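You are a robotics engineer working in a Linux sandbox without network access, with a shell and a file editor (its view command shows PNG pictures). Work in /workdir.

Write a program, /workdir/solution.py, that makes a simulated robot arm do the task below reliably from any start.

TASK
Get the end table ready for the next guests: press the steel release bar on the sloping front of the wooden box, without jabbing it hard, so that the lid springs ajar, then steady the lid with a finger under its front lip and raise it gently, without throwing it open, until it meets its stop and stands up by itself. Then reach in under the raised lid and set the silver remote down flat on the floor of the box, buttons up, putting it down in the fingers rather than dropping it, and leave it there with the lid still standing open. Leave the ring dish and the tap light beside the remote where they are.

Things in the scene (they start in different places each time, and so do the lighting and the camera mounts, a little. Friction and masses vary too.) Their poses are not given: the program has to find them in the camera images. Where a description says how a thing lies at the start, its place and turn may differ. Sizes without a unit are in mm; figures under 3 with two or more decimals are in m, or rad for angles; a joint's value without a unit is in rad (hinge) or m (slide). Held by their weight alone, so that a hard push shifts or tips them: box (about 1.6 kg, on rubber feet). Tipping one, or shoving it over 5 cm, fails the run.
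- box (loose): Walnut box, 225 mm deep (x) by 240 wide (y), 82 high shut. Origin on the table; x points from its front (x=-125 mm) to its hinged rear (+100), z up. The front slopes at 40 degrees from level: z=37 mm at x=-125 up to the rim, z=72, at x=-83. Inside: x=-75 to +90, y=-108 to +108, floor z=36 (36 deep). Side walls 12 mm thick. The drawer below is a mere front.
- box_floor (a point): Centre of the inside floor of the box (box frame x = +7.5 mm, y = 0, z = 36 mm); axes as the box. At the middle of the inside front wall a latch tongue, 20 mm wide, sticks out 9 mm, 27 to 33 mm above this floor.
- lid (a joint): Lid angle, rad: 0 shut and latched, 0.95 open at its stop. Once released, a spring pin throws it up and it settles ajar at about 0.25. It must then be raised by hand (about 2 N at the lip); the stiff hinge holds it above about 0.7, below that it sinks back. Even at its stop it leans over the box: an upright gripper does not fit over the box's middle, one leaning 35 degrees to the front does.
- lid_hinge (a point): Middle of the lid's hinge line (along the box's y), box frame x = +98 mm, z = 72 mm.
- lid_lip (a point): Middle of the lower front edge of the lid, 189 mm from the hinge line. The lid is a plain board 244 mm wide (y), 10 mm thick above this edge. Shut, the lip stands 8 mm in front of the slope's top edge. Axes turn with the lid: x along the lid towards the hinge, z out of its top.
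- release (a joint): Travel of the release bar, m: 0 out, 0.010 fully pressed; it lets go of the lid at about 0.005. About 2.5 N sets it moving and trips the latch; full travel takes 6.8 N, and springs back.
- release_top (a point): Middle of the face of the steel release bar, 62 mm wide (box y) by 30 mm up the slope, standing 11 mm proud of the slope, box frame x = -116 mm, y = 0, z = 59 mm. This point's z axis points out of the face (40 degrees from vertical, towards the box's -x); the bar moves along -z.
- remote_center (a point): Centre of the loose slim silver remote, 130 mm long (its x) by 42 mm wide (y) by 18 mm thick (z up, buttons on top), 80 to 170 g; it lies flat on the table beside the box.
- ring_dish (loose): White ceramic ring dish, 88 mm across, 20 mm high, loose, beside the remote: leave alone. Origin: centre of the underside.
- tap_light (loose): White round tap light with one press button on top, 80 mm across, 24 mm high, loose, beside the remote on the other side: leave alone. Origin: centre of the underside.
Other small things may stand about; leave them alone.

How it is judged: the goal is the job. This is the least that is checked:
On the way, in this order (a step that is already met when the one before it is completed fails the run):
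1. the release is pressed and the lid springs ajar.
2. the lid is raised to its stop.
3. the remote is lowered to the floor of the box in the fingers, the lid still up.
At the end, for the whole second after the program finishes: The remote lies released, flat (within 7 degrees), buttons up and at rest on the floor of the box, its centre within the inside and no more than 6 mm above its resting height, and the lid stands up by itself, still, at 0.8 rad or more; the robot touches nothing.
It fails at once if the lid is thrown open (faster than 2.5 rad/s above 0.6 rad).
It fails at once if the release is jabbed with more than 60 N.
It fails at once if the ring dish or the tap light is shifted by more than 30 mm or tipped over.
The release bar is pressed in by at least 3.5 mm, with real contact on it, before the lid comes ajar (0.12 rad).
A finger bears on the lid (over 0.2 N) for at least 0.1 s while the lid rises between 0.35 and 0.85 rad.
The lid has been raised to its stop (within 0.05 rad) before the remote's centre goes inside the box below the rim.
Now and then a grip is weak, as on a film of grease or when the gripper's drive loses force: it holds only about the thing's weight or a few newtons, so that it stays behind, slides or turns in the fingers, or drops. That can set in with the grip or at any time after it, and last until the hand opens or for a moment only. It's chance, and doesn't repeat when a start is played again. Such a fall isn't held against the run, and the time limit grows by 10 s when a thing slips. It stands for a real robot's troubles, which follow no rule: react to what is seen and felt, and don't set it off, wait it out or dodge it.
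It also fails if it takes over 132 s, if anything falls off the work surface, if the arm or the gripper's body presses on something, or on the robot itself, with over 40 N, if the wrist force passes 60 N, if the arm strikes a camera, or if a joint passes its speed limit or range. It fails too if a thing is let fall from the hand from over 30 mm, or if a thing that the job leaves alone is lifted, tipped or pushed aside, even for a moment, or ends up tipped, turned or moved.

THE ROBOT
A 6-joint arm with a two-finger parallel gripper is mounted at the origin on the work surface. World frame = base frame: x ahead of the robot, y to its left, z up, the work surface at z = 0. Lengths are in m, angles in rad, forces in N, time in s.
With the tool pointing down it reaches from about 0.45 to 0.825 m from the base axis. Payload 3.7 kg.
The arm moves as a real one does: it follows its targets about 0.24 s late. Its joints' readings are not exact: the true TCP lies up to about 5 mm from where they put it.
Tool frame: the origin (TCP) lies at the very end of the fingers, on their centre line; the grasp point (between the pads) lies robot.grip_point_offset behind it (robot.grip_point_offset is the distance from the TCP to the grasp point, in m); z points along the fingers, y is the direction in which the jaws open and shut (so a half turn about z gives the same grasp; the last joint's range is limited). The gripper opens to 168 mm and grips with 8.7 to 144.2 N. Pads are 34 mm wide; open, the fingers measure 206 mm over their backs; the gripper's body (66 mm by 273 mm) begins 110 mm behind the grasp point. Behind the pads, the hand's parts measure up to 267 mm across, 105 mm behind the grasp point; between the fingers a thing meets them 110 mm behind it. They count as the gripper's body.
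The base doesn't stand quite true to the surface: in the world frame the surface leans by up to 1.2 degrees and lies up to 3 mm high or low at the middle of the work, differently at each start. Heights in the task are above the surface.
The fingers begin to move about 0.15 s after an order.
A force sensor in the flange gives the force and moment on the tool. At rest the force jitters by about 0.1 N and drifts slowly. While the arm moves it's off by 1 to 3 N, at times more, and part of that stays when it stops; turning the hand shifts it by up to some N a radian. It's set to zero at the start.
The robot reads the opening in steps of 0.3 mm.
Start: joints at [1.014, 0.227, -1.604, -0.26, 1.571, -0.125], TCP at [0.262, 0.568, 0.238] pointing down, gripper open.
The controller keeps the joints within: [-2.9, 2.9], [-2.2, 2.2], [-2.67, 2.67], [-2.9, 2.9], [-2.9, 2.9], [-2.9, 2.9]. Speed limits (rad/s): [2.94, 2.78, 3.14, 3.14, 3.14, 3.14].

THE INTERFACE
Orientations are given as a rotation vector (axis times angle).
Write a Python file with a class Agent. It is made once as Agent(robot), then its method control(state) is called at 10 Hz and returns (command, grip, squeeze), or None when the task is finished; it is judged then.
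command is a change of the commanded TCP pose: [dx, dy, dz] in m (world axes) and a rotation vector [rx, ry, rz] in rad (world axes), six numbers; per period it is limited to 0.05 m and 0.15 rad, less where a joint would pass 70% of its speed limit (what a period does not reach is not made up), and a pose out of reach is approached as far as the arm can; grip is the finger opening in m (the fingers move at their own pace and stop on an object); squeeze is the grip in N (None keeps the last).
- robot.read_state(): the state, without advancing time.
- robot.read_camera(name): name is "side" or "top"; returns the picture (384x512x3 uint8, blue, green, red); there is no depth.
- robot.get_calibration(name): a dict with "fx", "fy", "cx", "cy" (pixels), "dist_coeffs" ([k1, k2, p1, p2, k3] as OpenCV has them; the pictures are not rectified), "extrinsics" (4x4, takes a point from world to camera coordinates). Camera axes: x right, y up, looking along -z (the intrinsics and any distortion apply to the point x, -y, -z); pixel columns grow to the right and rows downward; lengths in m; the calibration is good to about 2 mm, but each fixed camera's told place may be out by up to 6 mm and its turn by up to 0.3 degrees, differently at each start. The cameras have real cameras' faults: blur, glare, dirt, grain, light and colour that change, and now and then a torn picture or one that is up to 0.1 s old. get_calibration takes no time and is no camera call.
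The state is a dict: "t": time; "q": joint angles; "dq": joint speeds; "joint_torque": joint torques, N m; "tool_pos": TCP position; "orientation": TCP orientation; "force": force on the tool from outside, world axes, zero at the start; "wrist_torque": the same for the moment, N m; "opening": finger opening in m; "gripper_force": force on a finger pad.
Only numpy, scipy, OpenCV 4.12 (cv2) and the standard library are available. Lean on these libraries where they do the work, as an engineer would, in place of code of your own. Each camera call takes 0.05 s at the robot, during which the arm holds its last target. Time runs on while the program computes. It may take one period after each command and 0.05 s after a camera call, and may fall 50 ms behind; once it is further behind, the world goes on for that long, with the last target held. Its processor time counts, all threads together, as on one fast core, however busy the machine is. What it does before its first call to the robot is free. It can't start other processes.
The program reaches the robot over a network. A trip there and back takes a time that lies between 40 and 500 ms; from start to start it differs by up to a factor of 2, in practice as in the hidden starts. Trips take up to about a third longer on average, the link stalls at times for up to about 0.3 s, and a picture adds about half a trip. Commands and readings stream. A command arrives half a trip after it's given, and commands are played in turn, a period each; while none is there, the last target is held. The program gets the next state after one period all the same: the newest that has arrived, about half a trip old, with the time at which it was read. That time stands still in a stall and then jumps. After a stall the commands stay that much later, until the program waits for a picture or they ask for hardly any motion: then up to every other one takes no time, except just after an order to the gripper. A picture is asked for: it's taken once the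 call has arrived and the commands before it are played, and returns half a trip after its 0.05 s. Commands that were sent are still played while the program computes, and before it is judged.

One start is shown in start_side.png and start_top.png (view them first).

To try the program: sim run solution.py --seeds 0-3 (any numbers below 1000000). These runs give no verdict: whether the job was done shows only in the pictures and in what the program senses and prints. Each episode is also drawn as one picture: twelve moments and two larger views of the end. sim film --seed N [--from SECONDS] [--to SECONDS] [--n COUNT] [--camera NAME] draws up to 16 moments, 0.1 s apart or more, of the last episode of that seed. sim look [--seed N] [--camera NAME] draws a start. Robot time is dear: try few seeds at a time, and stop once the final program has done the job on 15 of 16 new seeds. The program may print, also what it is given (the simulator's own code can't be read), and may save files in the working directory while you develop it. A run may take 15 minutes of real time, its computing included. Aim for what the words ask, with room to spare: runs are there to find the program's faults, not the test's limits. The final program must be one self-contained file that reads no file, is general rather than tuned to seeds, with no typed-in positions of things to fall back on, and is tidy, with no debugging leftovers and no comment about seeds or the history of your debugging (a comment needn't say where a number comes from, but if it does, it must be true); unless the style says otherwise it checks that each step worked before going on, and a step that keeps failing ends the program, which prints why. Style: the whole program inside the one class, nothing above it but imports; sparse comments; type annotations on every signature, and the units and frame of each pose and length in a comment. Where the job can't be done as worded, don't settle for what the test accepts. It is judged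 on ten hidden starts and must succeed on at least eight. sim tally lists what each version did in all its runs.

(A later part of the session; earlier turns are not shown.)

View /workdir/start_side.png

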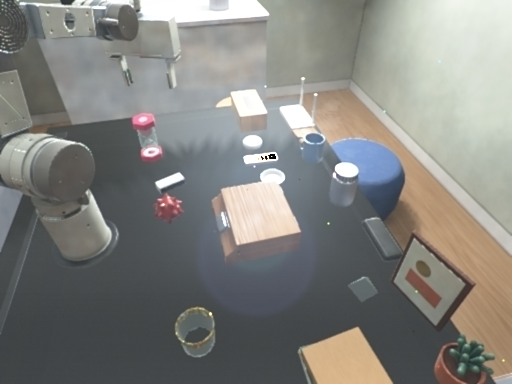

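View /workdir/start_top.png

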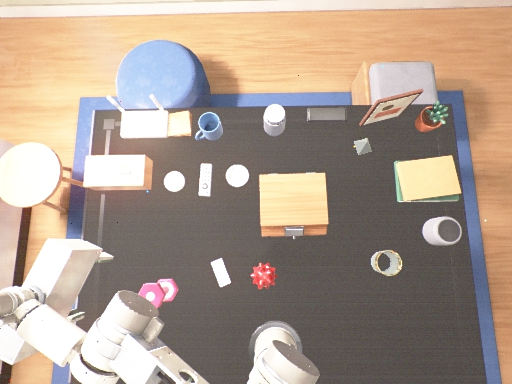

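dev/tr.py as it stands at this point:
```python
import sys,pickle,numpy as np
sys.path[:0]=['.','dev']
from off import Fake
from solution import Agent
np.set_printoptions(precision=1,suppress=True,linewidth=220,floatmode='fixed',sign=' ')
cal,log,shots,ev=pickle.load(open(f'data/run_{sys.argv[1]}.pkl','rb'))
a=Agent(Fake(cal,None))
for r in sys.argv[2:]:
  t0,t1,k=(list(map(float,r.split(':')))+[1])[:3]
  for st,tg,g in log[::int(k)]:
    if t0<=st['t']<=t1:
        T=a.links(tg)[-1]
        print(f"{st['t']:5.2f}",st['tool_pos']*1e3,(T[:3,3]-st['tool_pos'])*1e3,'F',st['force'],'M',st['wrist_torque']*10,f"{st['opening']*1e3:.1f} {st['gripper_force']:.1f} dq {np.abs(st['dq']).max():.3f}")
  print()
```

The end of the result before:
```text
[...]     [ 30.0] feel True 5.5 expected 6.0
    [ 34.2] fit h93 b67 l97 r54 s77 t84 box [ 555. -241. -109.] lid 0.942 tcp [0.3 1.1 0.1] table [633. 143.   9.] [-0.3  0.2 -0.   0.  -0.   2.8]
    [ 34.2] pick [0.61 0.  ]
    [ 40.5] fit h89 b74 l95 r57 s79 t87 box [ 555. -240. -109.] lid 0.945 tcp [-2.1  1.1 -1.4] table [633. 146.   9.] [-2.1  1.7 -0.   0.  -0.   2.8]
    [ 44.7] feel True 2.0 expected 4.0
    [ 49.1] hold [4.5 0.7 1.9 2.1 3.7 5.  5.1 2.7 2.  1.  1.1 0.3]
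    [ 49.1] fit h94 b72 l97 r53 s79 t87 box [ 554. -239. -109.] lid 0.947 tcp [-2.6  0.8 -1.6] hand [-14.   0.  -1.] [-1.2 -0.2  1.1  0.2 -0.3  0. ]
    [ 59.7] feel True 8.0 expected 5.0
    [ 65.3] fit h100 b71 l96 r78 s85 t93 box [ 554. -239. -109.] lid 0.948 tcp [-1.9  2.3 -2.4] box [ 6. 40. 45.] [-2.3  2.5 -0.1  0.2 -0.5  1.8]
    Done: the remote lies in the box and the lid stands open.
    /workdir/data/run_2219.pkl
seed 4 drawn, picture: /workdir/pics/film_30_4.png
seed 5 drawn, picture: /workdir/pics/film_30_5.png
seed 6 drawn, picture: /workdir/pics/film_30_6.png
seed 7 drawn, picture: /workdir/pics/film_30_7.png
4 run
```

```bash
cd /workdir; python3 dev/tr.py 2590 7.8:10.6 13.4:16.4;  python3 dev/tr.py 2219 8.8:11.6 15.5:18.2; python3 dev/tr.py 494 7.5:10
```

View /workdir/pics/film_30_7.png

```text
 7.84 [ 368.8 -281.7   95.9] [  3.9  -0.8 -28.2] F [ 2.6 -1.4  0.2] M [-1.5 -1.8 -0.7] 0.6 0.0 dq 0.059
 7.93 [ 369.0 -281.8   94.3] [  4.8  -0.8 -30.7] F [ 2.6 -1.0  0.5] M [-1.1 -1.5 -0.6] 0.6 0.0 dq 0.112
 8.03 [ 369.3 -281.9   90.9] [  5.6  -0.7 -29.8] F [ 2.7 -0.7  0.7] M [-1.1 -1.7 -0.7] 0.6 0.0 dq 0.174
 8.13 [ 369.8 -282.1   85.9] [  6.0  -0.6 -25.9] F [ 2.4 -0.5  0.8] M [-0.9 -1.5 -0.7] 0.6 0.0 dq 0.234
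 8.24 [ 370.6 -282.2   79.2] [  5.3  -0.5 -19.3] F [ 2.6 -0.8 -0.0] M [-1.3 -1.8 -0.7] 0.6 0.0 dq 0.259
 8.34 [ 371.4 -282.0   72.7] [  4.8  -0.6 -13.2] F [ 2.6 -0.7  0.3] M [-1.1 -1.6 -0.8] 0.6 0.0 dq 0.233
 8.44 [ 372.4 -282.0   67.4] [ 4.3 -0.7 -8.4] F [ 2.5 -0.7 -0.3] M [-1.0 -1.6 -0.7] 0.6 0.0 dq 0.188
 8.53 [ 373.5 -282.1   64.0] [ 3.8 -0.6 -5.8] F [ 2.6 -0.8  0.0] M [-1.1 -1.7 -0.8] 0.6 0.0 dq 0.134
 8.64 [ 374.5 -282.2   61.7] [ 3.5 -0.6 -4.3] F [ 2.9 -0.9  0.1] M [-1.3 -1.9 -0.8] 0.6 0.0 dq 0.075
 8.74 [ 375.1 -282.3   60.6] [ 3.7 -0.6 -4.2] F [ 2.7 -1.1  0.2] M [-1.2 -1.8 -0.7] 0.6 0.0 dq 0.041
 8.84 [ 375.5 -282.3   60.0] [ 4.0 -0.6 -4.6] F [ 2.4 -1.2  0.7] M [-1.3 -1.5 -0.6] 0.6 0.0 dq 0.027
 8.93 [ 375.9 -282.3   59.5] [ 4.5 -0.6 -4.9] F [ 2.1 -1.3  0.5] M [-1.3 -1.4 -0.6] 0.6 0.0 dq 0.031
 9.04 [ 376.6 -282.6   58.9] [ 4.5 -0.4 -5.3] F [ 2.2 -0.9  0.4] M [-1.2 -1.4 -0.6] 0.6 0.0 dq 0.040
 9.13 [ 377.3 -282.7   58.2] [ 4.5 -0.3 -5.5] F [ 2.7 -0.3  0.6] M [-0.8 -1.7 -0.8] 0.6 0.0 dq 0.047
 9.24 [ 378.1 -282.8   57.2] [ 4.3 -0.3 -5.1] F [ 2.6 -0.9  1.2] M [-1.0 -1.7 -0.7] 0.6 0.0 dq 0.048
 9.34 [ 378.8 -282.8   56.3] [ 3.9 -0.3 -4.7] F [ 2.6 -1.0  0.9] M [-1.1 -1.6 -0.7] 0.6 0.0 dq 0.049
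 9.43 [ 379.5 -282.9   55.4] [ 3.4 -0.2 -4.1] F [ 1.2 -0.7  1.6] M [-0.7  1.4 -0.7] 0.6 0.9 dq 0.048
 9.54 [ 380.3 -283.0   54.5] [ 2.7 -0.1 -3.3] F [ 0.4 -0.7  2.8] M [ 0.9  3.8 -0.6] 0.6 1.6 dq 0.046
 9.63 [ 381.0 -283.0   53.6] [ 2.1 -0.1 -2.5] F [ 0.7 -0.2  3.2] M [ 1.3  3.6 -0.7] 0.6 1.6 dq 0.045
 9.73 [ 381.6 -283.1   52.8] [ 1.4 -0.1 -1.7] F [ 0.9 -0.2  3.3] M [ 1.0  3.2 -0.8] 0.6 1.6 dq 0.038
 9.83 [ 382.2 -283.1   52.2] [ 0.9 -0.0 -1.0] F [ 0.7 -0.1  3.4] M [ 0.9  3.0 -0.8] 0.6 1.6 dq 0.029
 9.94 [ 382.6 -283.1   51.7] [-0.8  0.1  1.0] F [ 0.9 -0.3  2.7] M [ 0.6  2.6 -0.8] 0.6 1.6 dq 0.019
10.04 [ 382.8 -283.1   51.4] [-3.5  0.2  4.5] F [ 0.9 -0.3  2.8] M [ 0.4  2.5 -0.8] 0.6 1.5 dq 0.010
10.14 [ 382.9 -283.1   51.3] [-6.4  0.2  9.6] F [ 1.2 -0.3  2.2] M [ 0.5  2.4 -0.8] 0.6 1.5 dq 0.005
10.24 [ 383.0 -283.2   51.3] [-9.2  0.3 16.6] F [ 1.0 -0.2  2.3] M [ 0.6  2.3 -0.8] 0.6 1.4 dq 0.002
10.34 [ 383.0 -283.2   51.3] [-12.0   0.4  25.5] F [ 1.3 -0.3  2.5] M [ 0.6  2.4 -0.8] 0.6 1.5 dq 0.001
10.44 [ 382.9 -283.0   51.6] [-13.5   0.3  32.9] F [ 2.1 -0.7 -0.4] M [-1.7 -0.1 -0.9] 0.6 0.2 dq 0.053
10.53 [ 381.9 -282.8   53.3] [-12.9   0.1  37.7] F [ 3.3 -0.6 -0.6] M [-1.3 -2.4 -0.9] 0.6 0.0 dq 0.129

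13.40 [ 370.0 -283.8   97.1] [  4.1   1.0 -32.7] F [ 2.3 -0.9  0.7] M [-1.5 -1.7 -0.6] 0.6 0.0 dq 0.129
13.50 [ 369.7 -283.6   92.8] [  5.4   0.7 -31.4] F [ 2.4 -0.9  0.4] M [-1.2 -1.7 -0.6] 0.6 0.0 dq 0.181
13.59 [ 369.7 -283.6   88.0] [  6.4   0.7 -27.8] F [ 2.6 -0.6  1.2] M [-1.1 -1.8 -0.8] 0.6 0.0 dq 0.243
13.70 [ 370.3 -283.6   81.1] [  5.8   0.8 -21.0] F [ 2.5 -0.8 -0.2] M [-1.4 -1.6 -0.7] 0.6 0.0 dq 0.274
13.80 [ 371.3 -283.1   74.2] [  5.0   0.2 -14.3] F [ 2.7 -0.8 -0.1] M [-1.2 -2.0 -0.9] 0.6 0.0 dq 0.252
13.90 [ 372.4 -282.7   68.5] [ 4.2 -0.2 -9.0] F [ 2.8 -0.8  0.1] M [-1.3 -1.7 -0.7] 0.6 0.0 dq 0.206
14.00 [ 373.7 -282.6   64.5] [ 3.4 -0.4 -5.5] F [ 2.8 -0.9  1.0] M [-1.0 -1.5 -0.7] 0.6 0.0 dq 0.147
14.10 [ 374.8 -282.6   62.1] [ 2.9 -0.4 -3.9] F [ 2.2 -0.5  0.0] M [-1.2 -1.7 -0.6] 0.6 0.0 dq 0.086
14.20 [ 375.5 -282.7   60.9] [ 3.0 -0.4 -3.6] F [ 2.6 -0.9 -0.0] M [-1.3 -1.7 -0.7] 0.6 0.0 dq 0.043
14.30 [ 376.0 -282.8   60.5] [ 3.3 -0.3 -4.1] F [ 2.7 -1.0  0.1] M [-1.4 -1.8 -0.8] 0.6 0.0 dq 0.026
14.40 [ 376.2 -282.8   60.1] [ 3.8 -0.4 -4.6] F [ 2.7 -1.0  0.5] M [-1.4 -1.7 -0.7] 0.6 0.0 dq 0.024
14.48 [ 376.4 -282.6   59.5] [ 4.5 -0.6 -4.9] F [ 2.4 -1.1  0.0] M [-1.3 -1.5 -0.7] 0.6 0.0 dq 0.030
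14.59 [ 376.9 -282.7   58.8] [ 4.6 -0.6 -5.1] F [ 2.3 -0.6  0.0] M [-1.3 -1.5 -0.6] 0.6 0.0 dq 0.039
14.68 [ 377.6 -282.9   58.2] [ 4.7 -0.4 -5.4] F [ 2.2 -1.1  0.5] M [-1.4 -1.6 -0.6] 0.6 0.0 dq 0.044
14.80 [ 378.5 -283.0   57.2] [ 4.6 -0.4 -5.4] F [ 2.1 -1.5  0.5] M [-1.3 -1.3 -0.5] 0.6 0.0 dq 0.048
14.90 [ 379.3 -283.1   56.3] [ 4.5 -0.3 -5.3] F [ 2.3 -1.1  0.5] M [-1.1 -1.4 -0.6] 0.6 0.0 dq 0.048
15.00 [ 380.1 -283.1   55.4] [ 4.2 -0.3 -5.0] F [ 2.2 -1.3  0.8] M [-1.3 -1.3 -0.5] 0.6 0.0 dq 0.048
15.09 [ 380.8 -283.2   54.6] [ 3.8 -0.2 -4.6] F [ 1.9 -0.6  0.3] M [-1.2 -1.3 -0.6] 0.6 0.0 dq 0.048
15.20 [ 381.6 -283.3   53.6] [ 3.1 -0.2 -3.9] F [ 1.6 -0.8  0.3] M [-1.2 -1.2 -0.5] 0.6 0.0 dq 0.049
15.26 [ 382.1 -283.3   53.1] [ 2.7 -0.1 -3.4] F [ 1.7 -0.8  0.3] M [-1.1 -1.4 -0.6] 0.6 0.0 dq 0.048
15.40 [ 383.1 -283.3   51.8] [ 1.7 -0.1 -2.1] F [ 2.1 -1.1  0.4] M [-1.4 -0.7 -0.7] 0.6 0.3 dq 0.042
15.50 [ 383.6 -283.4   51.1] [ 1.2 -0.0 -1.4] F [-0.6 -0.4  3.9] M [ 1.0  6.0 -0.5] 0.6 2.3 dq 0.033
15.58 [ 384.0 -283.4   50.6] [ 0.8  0.0 -0.9] F [-0.4  0.0  4.0] M [ 1.6  6.0 -0.6] 0.6 2.5 dq 0.025
15.69 [ 384.4 -283.5   50.2] [-0.8  0.1  1.0] F [-0.5  0.1  4.4] M [ 1.5  6.6 -0.5] 0.6 2.6 dq 0.015
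15.79 [ 384.6 -283.5   50.0] [-3.5  0.2  4.4] F [-0.8  0.2  4.2] M [ 1.6  7.1 -0.6] 0.6 2.6 dq 0.010
15.90 [ 384.7 -283.5   49.8] [-6.7  0.3  9.5] F [-1.2 -0.0  4.2] M [ 1.7  7.4 -0.6] 0.6 2.7 dq 0.005
15.98 [ 384.7 -283.5   49.8] [-9.8  0.3 16.4] F [-1.4  0.0  4.6] M [ 1.7  7.5 -0.6] 0.6 2.7 dq 0.003
16.10 [ 384.7 -283.5   49.8] [-12.9   0.4  25.2] F [-1.3  0.0  4.6] M [ 1.5  7.7 -0.5] 0.6 2.7 dq 0.001
16.19 [ 384.7 -283.5   49.8] [-14.7   0.5  33.3] F [-1.8  0.1  3.5] M [ 1.9  9.6 -0.5] 0.6 2.7 dq 0.017
16.30 [ 383.9 -283.3   51.0] [-14.5   0.4  38.8] F [-1.2 -1.6  2.3] M [-2.9 10.0 -0.8] 0.6 2.3 dq 0.099
16.39 [ 381.9 -283.2   53.4] [-12.6   0.3  41.3] F [-0.6 -1.9  0.6] M [-3.8  8.3 -1.0] 0.6 1.6 dq 0.174

 8.80 [ 412.8 -225.6   98.5] [  6.3  -1.4 -34.9] F [-0.4 -2.0  0.4] M [-0.8 -0.3 -0.1] 0.6 0.0 dq 0.096
 8.89 [ 413.1 -225.7   95.7] [  7.0  -1.4 -33.3] F [-0.1 -2.3  0.2] M [-0.9 -0.3 -0.3] 0.6 0.0 dq 0.148
 8.99 [ 413.5 -226.0   91.2] [  6.7  -1.2 -28.9] F [-0.5 -1.5  0.8] M [-0.7 -0.1 -0.2] 0.6 0.0 dq 0.207
 9.10 [ 414.2 -226.2   84.6] [  6.3  -0.9 -22.7] F [-0.0 -2.2 -0.6] M [-0.9 -0.3 -0.2] 0.6 0.0 dq 0.239
 9.20 [ 415.0 -226.3   78.0] [  6.0  -0.9 -16.7] F [-0.2 -2.1 -0.1] M [-0.9 -0.3 -0.2] 0.6 0.0 dq 0.233
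 9.30 [ 416.0 -226.5   72.2] [  5.6  -0.8 -11.6] F [-0.7 -2.3  0.1] M [-1.0 -0.3 -0.2] 0.6 0.0 dq 0.200
 9.40 [ 417.1 -226.7   67.8] [ 5.2 -0.7 -8.1] F [-0.6 -2.0  0.0] M [-1.0 -0.4 -0.2] 0.6 0.0 dq 0.150
 9.48 [ 417.9 -226.7   65.2] [ 5.2 -0.7 -6.4] F [-0.5 -2.3  0.6] M [-1.0 -0.5 -0.1] 0.6 0.0 dq 0.107
 9.58 [ 418.6 -226.5   63.1] [ 5.3 -1.0 -5.3] F [-0.2 -1.6 -0.1] M [-0.9 -0.4 -0.2] 0.6 0.0 dq 0.057
 9.68 [ 419.2 -226.6   62.4] [ 5.4 -1.0 -5.5] F [-0.4 -2.2  0.6] M [-0.9 -0.4 -0.1] 0.6 0.0 dq 0.033
 9.79 [ 420.2 -227.1   62.3] [ 5.2 -0.6 -6.3] F [-0.6 -2.3  0.2] M [-1.1 -0.3 -0.2] 0.6 0.0 dq 0.029
 9.90 [ 420.9 -227.3   61.8] [ 5.1 -0.5 -6.7] F [-0.3 -2.4  0.4] M [-1.0 -0.2 -0.3] 0.6 0.0 dq 0.038
 9.99 [ 421.5 -227.3   61.0] [ 5.2 -0.4 -6.6] F [-0.4 -1.9  0.4] M [-0.9 -0.3 -0.2] 0.6 0.0 dq 0.044
10.07 [ 422.0 -227.3   60.3] [ 5.0 -0.4 -6.3] F [-0.8 -2.1  0.2] M [-1.0 -0.4 -0.2] 0.6 0.0 dq 0.048
10.20 [ 422.9 -227.4   59.1] [ 4.4 -0.4 -5.4] F [-0.9 -2.4 -0.4] M [-1.1 -0.2 -0.2] 0.6 0.0 dq 0.050
10.30 [ 423.6 -227.5   58.1] [ 3.7 -0.4 -4.6] F [-0.4 -2.0  0.3] M [-1.0 -0.3 -0.2] 0.6 0.0 dq 0.048
10.38 [ 424.2 -227.5   57.4] [ 3.1 -0.3 -3.8] F [-3.1 -1.9  2.9] M [ 0.6  5.9 -0.2] 0.6 1.8 dq 0.048
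10.50 [ 425.1 -227.6   56.3] [ 2.2 -0.2 -2.8] F [-2.4 -1.1  2.9] M [ 1.3  4.8 -0.1] 0.6 1.6 dq 0.046
10.60 [ 425.8 -227.7   55.5] [ 1.5 -0.1 -2.0] F [-2.2 -1.3  2.8] M [ 1.2  4.2 -0.2] 0.6 1.6 dq 0.042
10.69 [ 426.3 -227.7   54.9] [ 1.0 -0.1 -1.3] F [-2.0 -1.2  3.4] M [ 1.2  3.6 -0.1] 0.6 1.6 dq 0.033
10.80 [ 426.8 -227.8   54.3] [ 0.5 -0.0 -0.7] F [-2.3 -1.5  3.3] M [ 1.2  3.4 -0.1] 0.6 1.6 dq 0.023
10.89 [ 427.1 -227.8   54.0] [-1.0  0.1  1.2] F [-1.9 -1.2  3.3] M [ 1.2  3.0 -0.1] 0.6 1.6 dq 0.014
11.00 [ 427.2 -227.8   53.8] [-3.6  0.3  4.5] F [-1.3 -0.8  3.0] M [ 1.3  2.7 -0.1] 0.6 1.5 dq 0.006
11.10 [ 427.3 -227.8   53.7] [-6.4  0.5  9.6] F [-1.7 -1.0  3.3] M [ 1.1  3.2 -0.2] 0.6 1.6 dq 0.002
11.18 [ 427.3 -227.8   53.7] [-9.2  0.7 16.6] F [-1.5 -1.1  3.3] M [ 1.3  3.0 -0.1] 0.6 1.6 dq 0.002
11.28 [ 427.3 -227.8   53.6] [-11.9   0.9  25.5] F [-1.4 -1.3  3.1] M [ 1.3  2.9 -0.2] 0.6 1.5 dq 0.001
11.37 [ 427.4 -227.8   53.6] [-13.5   1.1  33.4] F [-1.4 -1.4  3.1] M [ 1.0  2.5 -0.1] 0.6 1.5 dq 0.001
11.37 [ 427.4 -227.8   53.6] [-13.9   1.2  39.8] F [-1.4 -1.4  3.1] M [ 1.0  2.5 -0.1] 0.6 1.5 dq 0.001
11.37 [ 427.4 -227.8   53.6] [-14.0   1.2  44.3] F [-1.4 -1.4  3.1] M [ 1.0  2.5 -0.1] 0.6 1.5 dq 0.001

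15.53 [ 415.2 -227.1   79.3] [  5.3   0.3 -18.1] F [-1.2 -2.0  0.1] M [-1.0 -0.2 -0.1] 0.6 0.0 dq 0.259
15.60 [ 415.8 -226.8   74.5] [  5.2  -0.0 -13.8] F [-0.9 -2.4 -0.1] M [-1.0 -0.3 -0.3] 0.6 0.0 dq 0.236
15.72 [ 417.0 -226.6   68.1] [ 4.6 -0.3 -8.2] F [-0.1 -2.5 -0.3] M [-1.0 -0.3 -0.2] 0.6 0.0 dq 0.172
15.82 [ 418.1 -226.6   64.9] [ 4.3 -0.4 -5.9] F [-0.5 -2.3 -0.1] M [-1.0 -0.5 -0.0] 0.6 0.0 dq 0.112
15.93 [ 418.9 -226.5   63.0] [ 4.2 -0.5 -4.9] F [-0.6 -1.5 -0.1] M [-0.9 -0.4 -0.2] 0.6 0.0 dq 0.059
16.01 [ 419.4 -226.5   62.3] [ 4.6 -0.6 -5.1] F [-0.5 -2.1  0.4] M [-1.0 -0.5 -0.2] 0.6 0.0 dq 0.035
16.11 [ 419.7 -226.6   62.0] [ 4.9 -0.7 -5.7] F [-0.7 -2.0  0.7] M [-1.0 -0.3 -0.2] 0.6 0.0 dq 0.023
16.23 [ 420.1 -226.6   61.4] [ 5.3 -0.7 -6.1] F [-0.7 -2.2 -0.1] M [-0.9 -0.2 -0.2] 0.6 0.0 dq 0.027
16.32 [ 420.7 -226.7   61.0] [ 5.5 -0.6 -6.6] F [-0.5 -2.2 -0.1] M [-1.0 -0.3 -0.2] 0.6 0.0 dq 0.035
16.43 [ 421.4 -226.9   60.3] [ 5.6 -0.6 -6.8] F [-0.0 -2.5  0.3] M [-1.0 -0.3 -0.3] 0.6 0.0 dq 0.043
16.52 [ 422.1 -226.9   59.4] [ 5.5 -0.6 -6.7] F [-0.2 -2.1  0.3] M [-1.0 -0.2 -0.2] 0.6 0.0 dq 0.048
16.62 [ 422.8 -227.0   58.5] [ 5.3 -0.5 -6.4] F [-0.9 -2.4  0.0] M [-1.1 -0.2 -0.2] 0.6 0.0 dq 0.050
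16.73 [ 423.5 -227.1   57.6] [ 4.8 -0.5 -5.9] F [-0.4 -2.1  0.1] M [-1.0 -0.2 -0.2] 0.6 0.0 dq 0.048
16.80 [ 424.1 -227.1   56.9] [ 4.5 -0.4 -5.5] F [-0.2 -2.3  0.1] M [-1.1 -0.3 -0.2] 0.6 0.0 dq 0.048
16.93 [ 425.1 -227.3   55.8] [ 3.5 -0.3 -4.4] F [-0.8 -2.1 -0.1] M [-1.0 -0.2 -0.2] 0.6 0.0 dq 0.048
17.02 [ 425.8 -227.3   54.8] [ 2.8 -0.2 -3.5] F [-0.5 -2.6 -0.0] M [-1.1 -0.2 -0.2] 0.6 0.0 dq 0.049
17.12 [ 426.6 -227.4   53.9] [ 2.1 -0.2 -2.5] F [-0.4 -2.2 -0.2] M [-1.1 -0.3 -0.2] 0.6 0.0 dq 0.045
17.23 [ 427.2 -227.5   53.1] [ 1.4 -0.1 -1.7] F [-2.3 -1.4  2.8] M [ 0.4  4.1 -0.1] 0.6 1.4 dq 0.038
17.32 [ 427.7 -227.5   52.5] [ 0.9 -0.1 -1.2] F [-3.1 -1.7  4.4] M [ 1.8  6.9 -0.1] 0.6 2.4 dq 0.030
17.43 [ 428.1 -227.6   52.0] [ 0.5 -0.0 -0.6] F [-3.4 -1.4  4.4] M [ 2.0  7.3 -0.0] 0.6 2.5 dq 0.022
17.52 [ 428.4 -227.6   51.7] [-1.0  0.1  1.3] F [-3.3 -1.4  4.1] M [ 2.1  7.4 -0.1] 0.6 2.6 dq 0.012
17.62 [ 428.5 -227.6   51.6] [-3.6  0.3  4.6] F [-3.3 -1.0  4.8] M [ 2.3  7.6 -0.0] 0.6 2.7 dq 0.006
17.73 [ 428.6 -227.6   51.5] [-6.7  0.6  9.6] F [-3.8 -1.1  4.4] M [ 2.4  7.9 -0.1] 0.6 2.7 dq 0.002
17.82 [ 428.6 -227.6   51.5] [-9.7  0.8 16.5] F [-3.4 -1.0  4.4] M [ 2.4  8.0 -0.0] 0.6 2.7 dq 0.002
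17.92 [ 428.6 -227.6   51.4] [-12.7   1.1  25.3] F [-3.5 -0.6  4.3] M [ 2.4  7.9 -0.0] 0.6 2.7 dq 0.001
18.02 [ 428.6 -227.6   51.4] [-14.5   1.2  33.4] F [-3.6 -1.0  4.8] M [ 2.4  7.9 -0.0] 0.6 2.7 dq 0.001
18.12 [ 428.6 -227.6   51.5] [-15.1   1.4  40.0] F [-4.2 -0.8  3.6] M [  2.9  10.3   0.0] 0.6 2.7 dq 0.018

 7.58 [ 394.6  293.7   68.3] [ 4.4 -0.0 -5.4] F [ 1.7 -3.4  0.3] M [-1.3 -0.9  1.3] 0.6 0.0 dq 0.040
 7.67 [ 395.0  293.8   67.8] [ 4.7 -0.1 -5.8] F [ 1.9 -3.0  0.4] M [-1.2 -0.9  1.2] 0.6 0.0 dq 0.025
 7.78 [ 395.3  293.7   67.2] [ 5.2 -0.1 -6.2] F [ 2.0 -2.9  0.6] M [-1.1 -0.8  1.2] 0.6 0.0 dq 0.025
 7.88 [ 395.5  293.6   66.3] [ 5.7 -0.0 -6.2] F [ 1.3 -2.4  0.6] M [-1.1 -0.6  1.0] 0.6 0.0 dq 0.034
 7.97 [ 396.2  293.6   65.7] [ 5.6 -0.1 -6.2] F [ 1.5 -2.8  0.7] M [-1.2 -0.6  1.0] 0.6 0.0 dq 0.040
 8.07 [ 397.0  293.7   64.8] [ 5.2 -0.2 -5.9] F [-0.9 -4.2  2.9] M [-4.4  5.2  0.7] 0.6 1.6 dq 0.042
 8.18 [ 397.7  293.7   64.0] [ 4.7 -0.2 -5.3] F [-1.2 -4.6  2.7] M [-5.0  5.9  0.9] 0.6 1.6 dq 0.041
 8.28 [ 398.4  293.7   63.1] [ 4.1 -0.1 -4.6] F [-1.3 -4.1  2.3] M [-5.2  6.8  0.7] 0.6 1.6 dq 0.043
 8.38 [ 399.2  293.6   62.2] [ 3.3 -0.1 -3.7] F [-1.6 -4.4  2.2] M [-5.6  7.3  0.6] 0.6 1.6 dq 0.043
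 8.47 [ 399.9  293.6   61.3] [ 2.5 -0.1 -2.7] F [-1.5 -4.1  2.0] M [-5.5  7.0  0.5] 0.6 1.5 dq 0.043
 8.57 [ 400.6  293.6   60.5] [ 1.9 -0.1 -1.9] F [-2.8 -4.5  3.6] M [-6.9 10.5  0.6] 0.6 2.4 dq 0.037
 8.68 [ 401.2  293.6   59.8] [ 1.3 -0.1 -1.2] F [-2.9 -4.7  3.4] M [-7.1 11.4  0.4] 0.6 2.6 dq 0.030
 8.76 [ 401.6  293.5   59.3] [ 0.9 -0.0 -0.7] F [-3.3 -5.0  4.1] M [-7.6 12.2  0.5] 0.6 2.8 dq 0.024
 8.88 [ 402.0  293.5   58.8] [-0.7  0.0  1.3] F [-3.7 -5.1  4.2] M [-7.8 12.6  0.5] 0.6 2.9 dq 0.015
 8.97 [ 402.2  293.5   58.6] [-3.4  0.2  4.7] F [-3.5 -5.0  4.1] M [-7.9 12.9  0.4] 0.6 3.0 dq 0.007
 9.07 [ 402.2  293.5   58.5] [-6.2  0.4  9.8] F [-3.6 -4.8  3.9] M [-8.0 13.1  0.5] 0.6 3.0 dq 0.003
 9.18 [ 402.3  293.5   58.5] [-9.0  0.6 16.8] F [-3.6 -5.3  4.0] M [-8.1 13.3  0.5] 0.6 3.0 dq 0.001
 9.28 [ 402.3  293.5   58.5] [-11.7   0.7  25.7] F [-3.5 -5.4  4.0] M [-8.3 13.4  0.5] 0.6 3.0 dq 0.001
 9.35 [ 402.3  293.5   58.5] [-13.3   0.7  33.6] F [-3.5 -5.4  3.8] M [-8.2 13.4  0.5] 0.6 3.0 dq 0.001
 9.48 [ 402.3  293.5   58.6] [-13.7   0.6  39.9] F [-4.1 -5.2  2.9] M [-8.2 15.7  0.5] 0.6 3.0 dq 0.019
 9.57 [ 401.7  293.5   59.5] [-13.1   0.6  43.5] F [-4.4 -3.9  1.8] M [-4.5 17.0  0.8] 0.6 2.7 dq 0.075
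 9.67 [ 400.1  293.5   61.6] [-11.6   0.5  43.9] F [-3.4 -3.5  0.4] M [-2.4 15.1  0.8] 0.6 2.1 dq 0.140
 9.78 [ 397.8  293.8   66.2] [-9.2  0.3 39.8] F [-0.9 -2.9 -0.3] M [-1.4  6.9  0.9] 0.6 1.0 dq 0.212
 9.88 [ 395.4  294.1   73.5] [-6.9 -0.0 32.5] F [ 1.8 -2.8 -0.5] M [-1.0 -1.1  1.1] 0.6 0.0 dq 0.286
 9.97 [ 392.7  294.2   80.5] [-4.2 -0.1 25.5] F [ 1.3 -2.4 -0.6] M [-0.8 -0.7  1.0] 0.6 0.0 dq 0.301
```

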